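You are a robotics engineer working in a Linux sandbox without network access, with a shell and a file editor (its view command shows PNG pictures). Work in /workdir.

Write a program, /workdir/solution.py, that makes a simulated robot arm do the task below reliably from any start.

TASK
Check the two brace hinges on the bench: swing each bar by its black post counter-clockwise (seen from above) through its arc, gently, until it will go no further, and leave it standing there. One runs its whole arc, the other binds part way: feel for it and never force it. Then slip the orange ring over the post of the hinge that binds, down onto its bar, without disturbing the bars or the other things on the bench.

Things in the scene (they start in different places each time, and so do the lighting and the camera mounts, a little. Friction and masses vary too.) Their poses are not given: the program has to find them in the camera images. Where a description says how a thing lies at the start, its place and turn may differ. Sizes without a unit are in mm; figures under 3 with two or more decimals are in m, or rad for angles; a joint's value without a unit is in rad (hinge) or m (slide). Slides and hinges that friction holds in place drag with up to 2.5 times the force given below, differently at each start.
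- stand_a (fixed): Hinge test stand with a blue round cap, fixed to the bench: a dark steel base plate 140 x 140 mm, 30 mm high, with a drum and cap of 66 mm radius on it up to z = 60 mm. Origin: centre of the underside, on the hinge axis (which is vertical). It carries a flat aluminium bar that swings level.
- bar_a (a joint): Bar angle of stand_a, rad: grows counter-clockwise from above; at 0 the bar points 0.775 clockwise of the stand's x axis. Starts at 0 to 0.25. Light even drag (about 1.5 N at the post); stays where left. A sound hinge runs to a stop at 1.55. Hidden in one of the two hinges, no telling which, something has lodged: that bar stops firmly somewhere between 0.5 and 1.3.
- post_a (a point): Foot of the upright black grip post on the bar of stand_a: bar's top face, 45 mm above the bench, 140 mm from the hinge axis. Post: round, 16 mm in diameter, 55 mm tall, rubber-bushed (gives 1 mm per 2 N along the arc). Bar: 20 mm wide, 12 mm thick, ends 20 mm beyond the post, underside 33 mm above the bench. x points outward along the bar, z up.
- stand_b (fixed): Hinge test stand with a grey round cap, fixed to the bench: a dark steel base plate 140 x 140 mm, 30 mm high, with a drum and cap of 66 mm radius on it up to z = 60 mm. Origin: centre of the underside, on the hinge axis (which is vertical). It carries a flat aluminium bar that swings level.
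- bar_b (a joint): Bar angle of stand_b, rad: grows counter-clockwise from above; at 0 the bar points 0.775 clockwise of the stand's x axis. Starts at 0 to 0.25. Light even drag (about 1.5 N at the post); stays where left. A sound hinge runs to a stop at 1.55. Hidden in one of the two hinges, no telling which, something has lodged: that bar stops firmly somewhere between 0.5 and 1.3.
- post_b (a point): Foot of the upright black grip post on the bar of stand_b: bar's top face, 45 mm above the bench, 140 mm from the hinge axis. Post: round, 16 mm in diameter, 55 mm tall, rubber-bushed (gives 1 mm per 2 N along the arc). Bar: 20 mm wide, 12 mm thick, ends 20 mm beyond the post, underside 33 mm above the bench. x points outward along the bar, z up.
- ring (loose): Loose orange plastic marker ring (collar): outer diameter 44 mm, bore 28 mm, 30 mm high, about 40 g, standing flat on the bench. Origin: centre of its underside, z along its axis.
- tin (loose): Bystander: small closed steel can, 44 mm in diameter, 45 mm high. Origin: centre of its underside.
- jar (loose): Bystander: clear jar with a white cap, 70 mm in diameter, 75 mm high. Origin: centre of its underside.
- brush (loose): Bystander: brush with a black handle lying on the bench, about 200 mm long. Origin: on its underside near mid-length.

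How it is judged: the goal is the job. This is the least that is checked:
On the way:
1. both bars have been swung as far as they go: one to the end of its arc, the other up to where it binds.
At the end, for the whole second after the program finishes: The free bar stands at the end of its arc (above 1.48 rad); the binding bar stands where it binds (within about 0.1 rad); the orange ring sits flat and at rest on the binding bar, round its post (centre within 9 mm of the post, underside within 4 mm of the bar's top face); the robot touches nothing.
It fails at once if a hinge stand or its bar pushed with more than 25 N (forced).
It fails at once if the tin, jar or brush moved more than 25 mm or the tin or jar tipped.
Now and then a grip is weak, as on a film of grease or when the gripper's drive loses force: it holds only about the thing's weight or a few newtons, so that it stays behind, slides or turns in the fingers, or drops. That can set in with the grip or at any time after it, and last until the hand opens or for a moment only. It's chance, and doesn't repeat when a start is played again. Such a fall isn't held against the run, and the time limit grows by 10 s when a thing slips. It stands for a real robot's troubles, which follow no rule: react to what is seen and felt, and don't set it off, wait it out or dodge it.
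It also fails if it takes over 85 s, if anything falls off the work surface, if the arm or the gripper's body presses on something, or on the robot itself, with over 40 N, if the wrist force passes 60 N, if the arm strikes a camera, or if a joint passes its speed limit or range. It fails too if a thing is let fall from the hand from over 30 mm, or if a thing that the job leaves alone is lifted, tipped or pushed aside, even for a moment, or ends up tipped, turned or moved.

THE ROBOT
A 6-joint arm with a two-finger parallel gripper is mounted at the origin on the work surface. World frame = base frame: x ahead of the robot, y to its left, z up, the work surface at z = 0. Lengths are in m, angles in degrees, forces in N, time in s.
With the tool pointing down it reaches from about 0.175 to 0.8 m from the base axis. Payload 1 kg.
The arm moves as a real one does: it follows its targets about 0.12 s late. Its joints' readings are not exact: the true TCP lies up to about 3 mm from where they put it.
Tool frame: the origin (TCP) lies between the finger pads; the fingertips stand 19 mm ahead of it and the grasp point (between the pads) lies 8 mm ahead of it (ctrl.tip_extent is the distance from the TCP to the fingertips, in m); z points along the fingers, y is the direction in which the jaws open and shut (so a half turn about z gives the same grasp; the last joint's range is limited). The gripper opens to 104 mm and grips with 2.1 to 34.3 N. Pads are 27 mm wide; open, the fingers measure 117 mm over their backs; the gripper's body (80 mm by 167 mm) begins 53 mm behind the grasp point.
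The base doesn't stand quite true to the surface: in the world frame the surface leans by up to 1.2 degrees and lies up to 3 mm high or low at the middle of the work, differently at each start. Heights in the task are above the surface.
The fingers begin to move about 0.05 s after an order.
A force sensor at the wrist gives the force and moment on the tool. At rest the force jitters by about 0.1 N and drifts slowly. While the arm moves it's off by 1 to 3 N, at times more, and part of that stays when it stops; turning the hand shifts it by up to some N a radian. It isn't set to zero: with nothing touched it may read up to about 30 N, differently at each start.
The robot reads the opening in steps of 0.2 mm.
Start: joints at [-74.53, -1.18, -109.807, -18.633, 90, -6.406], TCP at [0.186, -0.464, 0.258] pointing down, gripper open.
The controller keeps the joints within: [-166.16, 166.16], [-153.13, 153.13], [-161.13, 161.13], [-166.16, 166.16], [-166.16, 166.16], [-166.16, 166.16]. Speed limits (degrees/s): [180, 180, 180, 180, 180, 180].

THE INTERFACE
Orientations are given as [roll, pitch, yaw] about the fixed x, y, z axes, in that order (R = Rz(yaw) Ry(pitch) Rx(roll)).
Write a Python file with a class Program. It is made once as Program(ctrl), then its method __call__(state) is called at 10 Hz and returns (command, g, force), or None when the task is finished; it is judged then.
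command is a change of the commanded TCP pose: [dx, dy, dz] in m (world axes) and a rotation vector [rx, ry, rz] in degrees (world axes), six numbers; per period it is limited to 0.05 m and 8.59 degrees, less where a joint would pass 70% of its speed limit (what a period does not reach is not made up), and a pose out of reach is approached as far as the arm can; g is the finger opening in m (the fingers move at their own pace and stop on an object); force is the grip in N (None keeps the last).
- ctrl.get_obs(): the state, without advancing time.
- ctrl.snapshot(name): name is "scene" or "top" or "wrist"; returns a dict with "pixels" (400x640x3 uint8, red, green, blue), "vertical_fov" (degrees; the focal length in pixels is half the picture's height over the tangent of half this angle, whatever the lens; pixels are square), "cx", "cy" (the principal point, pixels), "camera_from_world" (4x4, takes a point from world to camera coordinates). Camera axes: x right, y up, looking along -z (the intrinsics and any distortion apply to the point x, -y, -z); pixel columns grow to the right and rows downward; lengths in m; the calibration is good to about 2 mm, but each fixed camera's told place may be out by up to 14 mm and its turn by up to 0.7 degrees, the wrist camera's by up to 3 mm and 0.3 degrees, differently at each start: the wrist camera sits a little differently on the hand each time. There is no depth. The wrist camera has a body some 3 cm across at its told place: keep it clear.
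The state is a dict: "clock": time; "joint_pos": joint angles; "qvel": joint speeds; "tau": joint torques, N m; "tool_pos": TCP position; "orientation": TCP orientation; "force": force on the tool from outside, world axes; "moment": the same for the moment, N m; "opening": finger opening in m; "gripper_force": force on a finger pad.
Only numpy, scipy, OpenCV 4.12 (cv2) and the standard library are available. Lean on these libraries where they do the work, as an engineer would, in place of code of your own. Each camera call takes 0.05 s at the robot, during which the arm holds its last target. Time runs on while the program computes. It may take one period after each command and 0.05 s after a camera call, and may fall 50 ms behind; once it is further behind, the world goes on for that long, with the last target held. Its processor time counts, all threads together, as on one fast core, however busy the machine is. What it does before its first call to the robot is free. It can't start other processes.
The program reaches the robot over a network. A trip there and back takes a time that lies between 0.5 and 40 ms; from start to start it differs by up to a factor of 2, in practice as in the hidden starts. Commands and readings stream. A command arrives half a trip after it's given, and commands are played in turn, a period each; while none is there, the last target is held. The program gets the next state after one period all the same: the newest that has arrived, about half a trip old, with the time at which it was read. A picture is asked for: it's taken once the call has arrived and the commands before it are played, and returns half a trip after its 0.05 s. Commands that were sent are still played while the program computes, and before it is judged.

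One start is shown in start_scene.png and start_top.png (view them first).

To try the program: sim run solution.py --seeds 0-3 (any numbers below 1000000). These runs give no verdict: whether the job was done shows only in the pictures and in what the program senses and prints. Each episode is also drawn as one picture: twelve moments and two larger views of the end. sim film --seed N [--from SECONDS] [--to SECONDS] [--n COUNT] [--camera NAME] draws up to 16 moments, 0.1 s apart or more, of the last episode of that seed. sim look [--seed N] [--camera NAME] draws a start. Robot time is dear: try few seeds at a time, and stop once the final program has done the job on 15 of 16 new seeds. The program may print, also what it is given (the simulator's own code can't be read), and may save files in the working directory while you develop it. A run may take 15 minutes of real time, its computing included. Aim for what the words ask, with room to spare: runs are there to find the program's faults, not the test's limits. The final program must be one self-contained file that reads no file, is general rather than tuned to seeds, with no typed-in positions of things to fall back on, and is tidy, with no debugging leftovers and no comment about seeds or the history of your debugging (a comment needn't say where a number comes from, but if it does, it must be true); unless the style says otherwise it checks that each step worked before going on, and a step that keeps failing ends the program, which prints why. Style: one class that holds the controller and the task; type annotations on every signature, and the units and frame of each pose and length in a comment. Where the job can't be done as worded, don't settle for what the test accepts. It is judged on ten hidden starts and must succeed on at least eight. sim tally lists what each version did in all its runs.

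View /workdir/start_scene.png

View /workdir/start_top.png

```bash
cd /workdir; ls -la; sim --help; sim run --help; sim look --help; sim film --help; nproc; python3 -V
```

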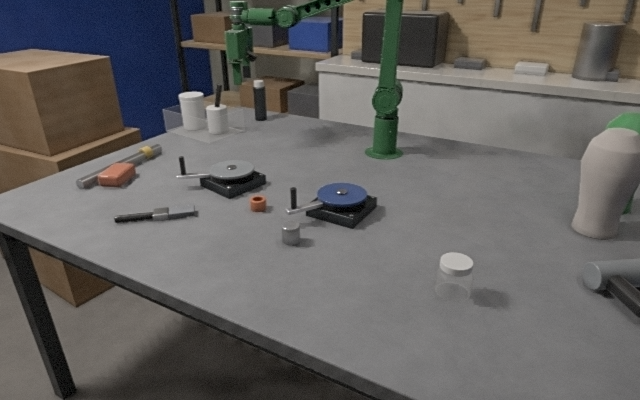

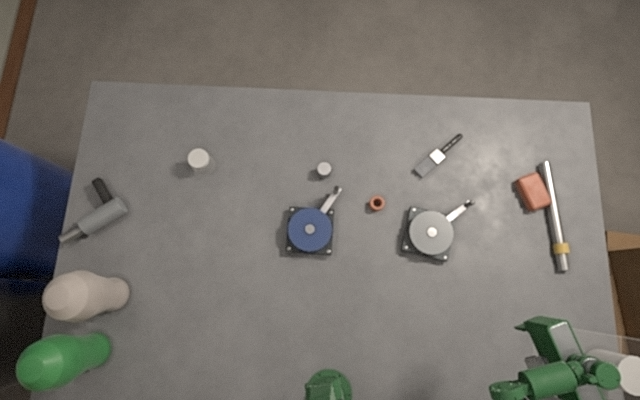

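```text
total 668
drwxr-xr-x  3 agent agent   4096 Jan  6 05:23 .
drwxr-xr-x 23 root  root    4096 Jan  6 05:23 ..
drwxr-xr-x  2 agent agent   4096 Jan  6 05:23 pics
-rw-r--r--  1 agent agent 337491 Jan  1  1970 start_scene.png
-rw-r--r--  1 agent agent 328249 Jan  1  1970 start_top.png
usage: sim [-h] {run,look,film,tally} ...

positional arguments:
  {run,look,film,tally}

options:
  -h, --help            show this help message and exit
usage: sim run [-h] [--seeds SEEDS] [--film] program

positional arguments:
  program

options:
  -h, --help     show this help message and exit
  --seeds SEEDS
  --film
usage: sim look [-h] [--seed SEED] [--camera CAMERA]

options:
  -h, --help       show this help message and exit
  --seed SEED
  --camera CAMERA
usage: sim film [-h] [--seed SEED] [--from START] [--to STOP] [--n N]
                [--camera CAMERA]

options:
  -h, --help       show this help message and exit
  --seed SEED
  --from START
  --to STOP
  --n N
  --camera CAMERA
4
Python 3.13.15
```

```bash
cd /workdir; for s in 0 1 2 3 4 5; do sim look --seed $s --camera top; done; sim look --seed 0 --camera wrist; ls pics; sim tally
```

```text
picture: /workdir/pics/look_1.png
picture: /workdir/pics/look_2.png
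picture: /workdir/pics/look_3.png
picture: /workdir/pics/look_4.png
picture: /workdir/pics/look_5.png
picture: /workdir/pics/look_6.png
picture: /workdir/pics/look_7.png
look_1.png
look_2.png
look_3.png
look_4.png
look_5.png
look_6.png
look_7.png
no runs yet
```

```bash
cd /workdir; python3 -c "
import cv2,numpy as np
im=[cv2.imread(f'pics/look_{i}.png') for i in range(1,8)]
print([i.shape for i in im])
cv2.imwrite('m.png',np.vstack([np.hstack(im[i:i+2]) for i in (0,2,4)]))"
```

View /workdir/m.png

View /workdir/pics/look_7.png

```text
[(400, 640, 3), (400, 640, 3), (400, 640, 3), (400, 640, 3), (400, 640, 3), (400, 640, 3), (400, 640, 3)]
```

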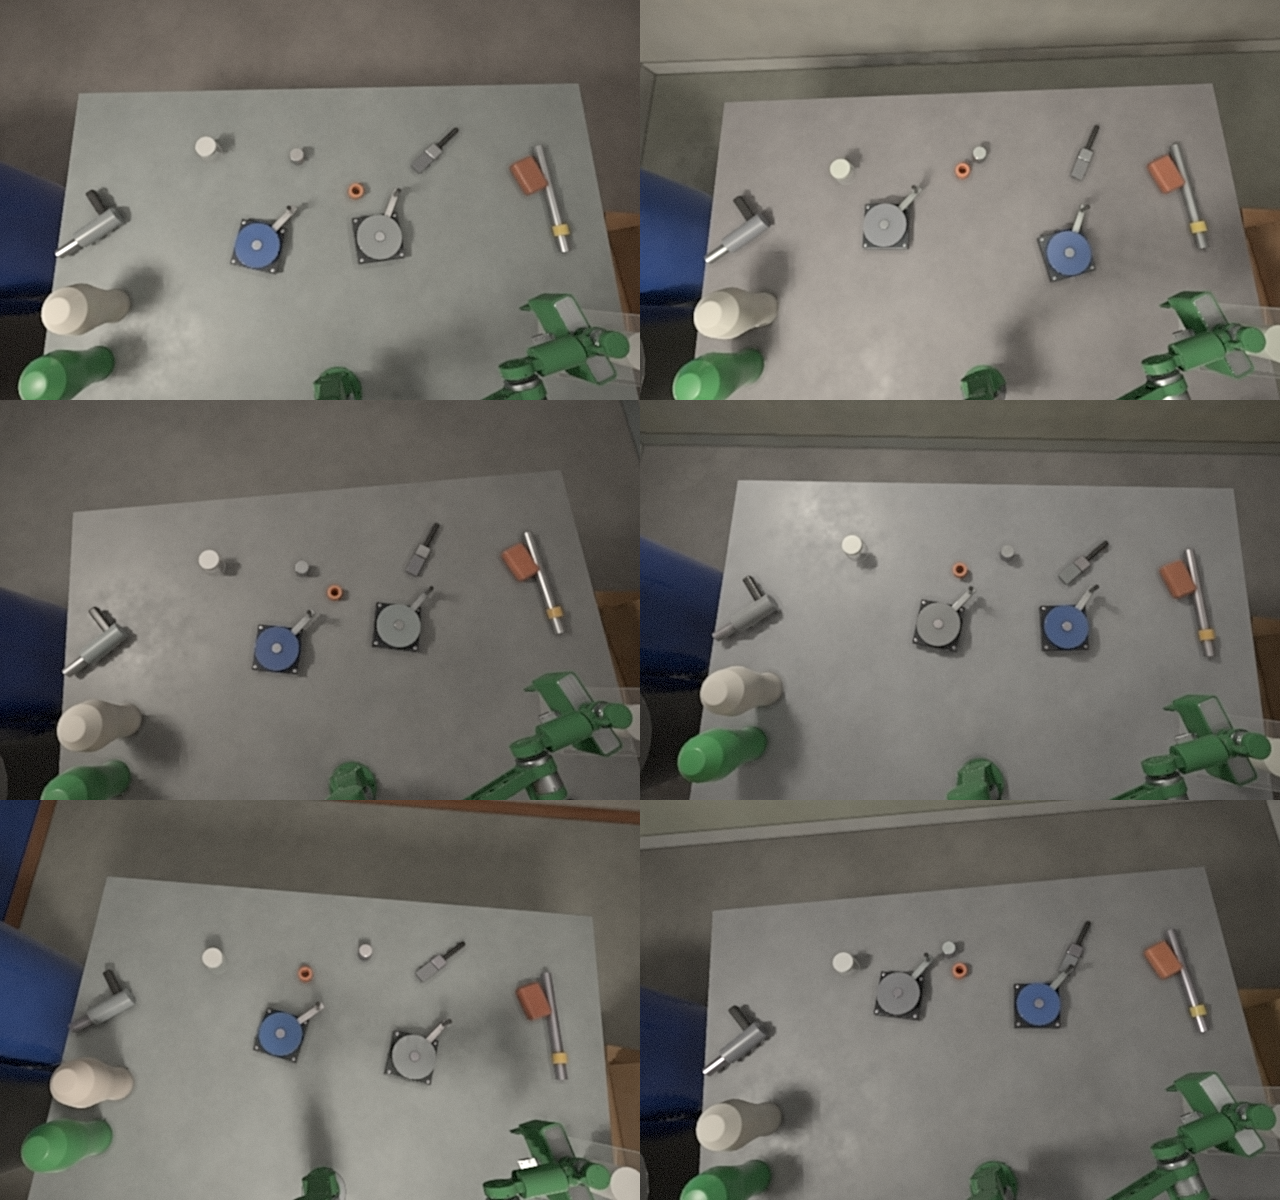

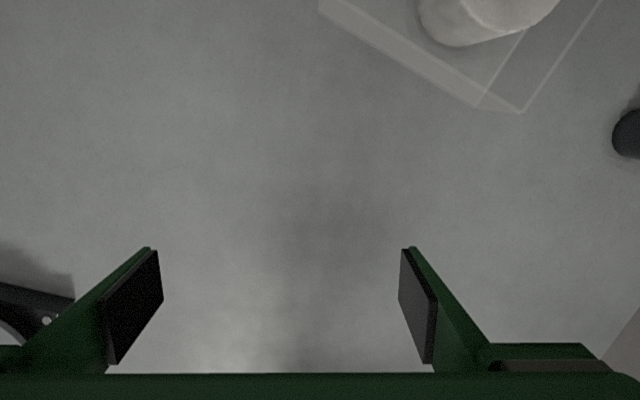

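```bash
cd /workdir; mkdir -p data; cat > probe.py <<'E'
import numpy as np, pickle, time
from scipy.spatial.transform import Rotation as R
class Program:
    def __init__(s, ctrl):
        s.c=ctrl; s.log=[]; s.shots=[]; s.gen=s.run(); s.st=ctrl.get_obs()
        print(s.st, ctrl.tip_extent, [a for a in dir(ctrl) if not a.startswith('_')])
        s.p=np.array(s.st['tool_pos']); s.r=R.from_euler('xyz',s.st['orientation'],degrees=True); s.g=0.104
    def __call__(s, st):
        s.st=st; s.log.append(st)
        return next(s.gen,None)
    def snap(s,n):
        d=s.c.snapshot(n); d['name']=n; d['st']=s.c.get_obs(); s.shots.append(d); return d
    def move(s,p,yaw,T):
        p0=s.p.copy(); r0=s.r; rv=(R.from_euler('xyz',[180,0,yaw],degrees=True)*r0.inv()).as_rotvec()
        n=int(T*10)
        for i in range(1,n+1):
            u=i/n; u=u*u*(3-2*u)
            q=p0+(np.array(p)-p0)*u; r=R.from_rotvec(rv*u)*r0
            cmd=np.r_[q-s.p,(r*s.r.inv()).as_rotvec(degrees=True)]; s.p=q; s.r=r
            yield cmd,s.g,20
        for i in range(5): yield np.zeros(6),s.g,20
    def run(s):
        for n in('top','scene','wrist'):
            d=s.snap(n); print({k:v for k,v in d.items() if k not in('pixels','st')})
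        y0=s.st['orientation'][2]
        W=np.linalg.inv(d['camera_from_world']); print('cam in tool',s.r.inv().apply(W[:3,3]-s.p), s.r.inv().as_matrix()@W[:3,:3])
        yaw=y0+68.1
        for p in([.40,-.2,.28],[.40,0,.28],[.40,.2,.28],[.48,.15,.18],[.48,-.15,.18]):
            yield from s.move(p,yaw,2.5 if p[1]==-.2 else 1.5)
            s.snap('wrist'); print(s.st)
        pickle.dump((s.log,s.shots),open(f'data/probe_{time.time():.0f}.pkl','wb'))
E
sim run probe.py --seeds 0; ls data
```

```text
seed 0: ran (12.83 s)
  peaks (forces smoothed over 0.04 s; joint_speed as a share of its limit): {'wrist_N': 0.89, 'joint_speed': 0.2}
  printed:
    {'clock': 0.0, 'joint_pos': array([ -74.41100981,   -1.09864736, -110.02519138,  -18.34121909,
             90.09399728,   -6.407272  ]), 'qvel': array([ 0.04815907, -0.10271408,  0.09936206, -0.61697656, -0.10640026,
            0.00450376]), 'tau': array([-3.09895286e-02, -8.34545163e+00,  9.13239894e+00, -1.82934619e+00,
           -1.27952954e-02,  5.18421399e-03]), 'tool_pos': array([ 0.18699791, -0.46158004,  0.25411138]), 'orientation': array([-179.84126844,    0.57117913,  -68.00342674]), 'force': array([  8.38597091,  16.15582087, -27.06342214]), 'moment': array([ 0.51086945, -0.0278153 ,  0.14229507]), 'gripper_force': 0.0, 'opening': 0.103812} 0.019 ['PlanningError', 'get_obs', 'snapshot', 'tip_extent']
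    {'vertical_fov': 55.607117206100035, 'cx': 321.00580100187375, 'cy': 199.0746631708138, 'camera_from_world': array([[-0.03001606, -0.9994523 , -0.01393324,  0.05237978],
           [ 0.97511043, -0.03234292,  0.21934809, -0.55566532],
           [-0.21967859, -0.00700248,  0.97554717, -1.0815162 ],
           [ 0.        ,  0.        ,  0.        ,  1.        ]]), 'name': 'top'}
    {'vertical_fov': 46.448941770671965, 'cx': 316.2726957902795, 'cy': 203.53956126612053, 'camera_from_world': array([[-0.51918165,  0.85432123,  0.02420023,  0.23149454],
           [-0.3993668 , -0.26753959,  0.87688581,  0.17648001],
           [ 0.75561668,  0.44559826,  0.48008918, -1.63709759],
           [ 0.        ,  0.        ,  0.        ,  1.        ]]), 'name': 'scene'}
    {'vertical_fov': 56.6521702449091, 'cx': 317.4833896005579, 'cy': 197.9431848502362, 'camera_from_world': array([[-0.92699406, -0.37506839, -0.00239015, -0.01639236],
           [ 0.35901704, -0.88544191, -0.29512607, -0.43712161],
           [ 0.10857612, -0.27443822,  0.95545533, -0.53379261],
           [ 0.        ,  0.        ,  0.        ,  1.        ]]), 'name': 'wrist'}
    cam in tool [ 0.07590887  0.01712808 -0.12766945] [[ 5.82871263e-04  9.58352090e-01  2.85588745e-01]
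     [ 9.99999756e-01 -4.48379895e-04 -5.36314241e-04]
     [-3.85925622e-04  2.85588987e-01 -9.58352118e-01]]
    {'clock': 3.1917, 'joint_pos': array([ -34.13585386,  -11.61358019, -115.07139872,  -14.02152634,
             90.19561441,  -34.1151527 ]), 'qvel': array([-0.03340363,  0.0144084 , -0.05223285,  0.11229303, -0.0510652 ,
            0.01063418]), 'tau': array([ 0.58032776, -5.08495076, 10.37997145, -1.55744489, -0.08530864,
           -0.0238082 ]), 'tool_pos': array([ 0.39923189, -0.20251558,  0.28341068]), 'orientation': array([ 1.7984578e+02, -5.7640905e-01, -1.8963127e-02]), 'force': array([  7.5868329 ,  15.57042879, -27.23381   ]), 'moment': array([ 0.30279965, -0.17945092, -0.02243167]), 'gripper_force': 0.0, 'opening': 0.103812}
    {'clock': 5.2583, 'joint_pos': array([  -8.32184454,  -20.4249006 , -121.47520516,  -11.64857943,
             89.93182001,   -8.28468231]), 'qvel': array([ 0.03481133, -0.09059029,  0.05183812, -0.07224852,  0.06963945,
            0.06676656]), 'tau': array([-0.14444634, -6.20524556,  8.15814007, -1.54298585, -0.07916317,
            0.01513153]), 'tool_pos': array([ 0.39929628, -0.00226769,  0.2834628 ]), 'orientation': array([ 1.79846322e+02, -5.82207118e-01, -3.67373980e-02]), 'force': array([  7.20854655,  15.69255258, -27.1535265 ]), 'moment': array([ 0.29114995, -0.17230952, -0.02077224]), 'gripper_force': 0.0, 'opening': 0.103812}
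    {'clock': 7.325, 'joint_pos': array([  19.27852475,  -11.93063028, -115.29241889,  -13.84831366,
             89.66270819,   19.30859538]), 'qvel': array([-0.06650582, -0.01893297, -0.01300682,  0.08508999, -0.02261115,
            0.08726972]), 'tau': array([ 0.26786749, -5.09925975, 10.32150161, -2.04533743, -0.08324195,
            0.03564774]), 'tool_pos': array([0.3992347 , 0.19756015, 0.28338788]), 'orientation': array([ 1.79842556e+02, -5.70685471e-01, -3.07185907e-02]), 'force': array([  7.44338712,  15.90243972, -27.03992819]), 'moment': array([ 0.29834809, -0.17376299, -0.02030431]), 'gripper_force': 0.0, 'opening': 0.103812}
    {'clock': 9.3917, 'joint_pos': array([  10.87274591,    4.49195864, -117.18330072,  -32.21933461,
             89.76497293,   10.8352604 ]), 'qvel': array([-2.04320048e-03,  7.29483322e-02,  1.20389345e-01, -3.09134423e-02,
            4.61498148e+00,  3.01664880e-02]), 'tau': array([ 1.18535357e-01, -7.44436957e+00,  9.33063916e+00, -2.05561418e+00,
            1.88057703e-03, -3.85121699e-02]), 'tool_pos': array([0.47914145, 0.14804095, 0.18345818]), 'orientation': array([ 1.79871444e+02, -5.78556771e-01,  3.70186665e-02]), 'force': array([  6.79755288,  15.81254445, -26.85020987]), 'moment': array([ 0.30808311, -0.17377604, -0.02347419]), 'gripper_force': 0.0, 'opening': 0.103812}
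    {'clock': 11.4583, 'joint_pos': array([ -23.87975995,    4.68662005, -117.00390063,  -32.28347956,
             90.14666558,  -24.0377155 ]), 'qvel': array([-0.6874214 ,  0.06194254,  0.07150111, -0.01059202,  6.10382475,
           -0.03172604]), 'tau': array([-0.56804666, -7.47500436,  9.37521668, -1.54177451, -0.01065306,
           -0.02856017]), 'tool_pos': array([ 0.47975402, -0.15088105,  0.18341777]), 'orientation': array([ 1.79892403e+02, -6.01276569e-01,  1.59279058e-01]), 'force': array([  7.86534091,  15.30652847, -27.53359215]), 'moment': array([ 0.28675104, -0.1840676 , -0.0180624 ]), 'gripper_force': 0.0, 'opening': 0.103812}
seed 0 drawn, picture: /workdir/pics/film_1_0.png
1 run
probe_1799213156.pkl
```

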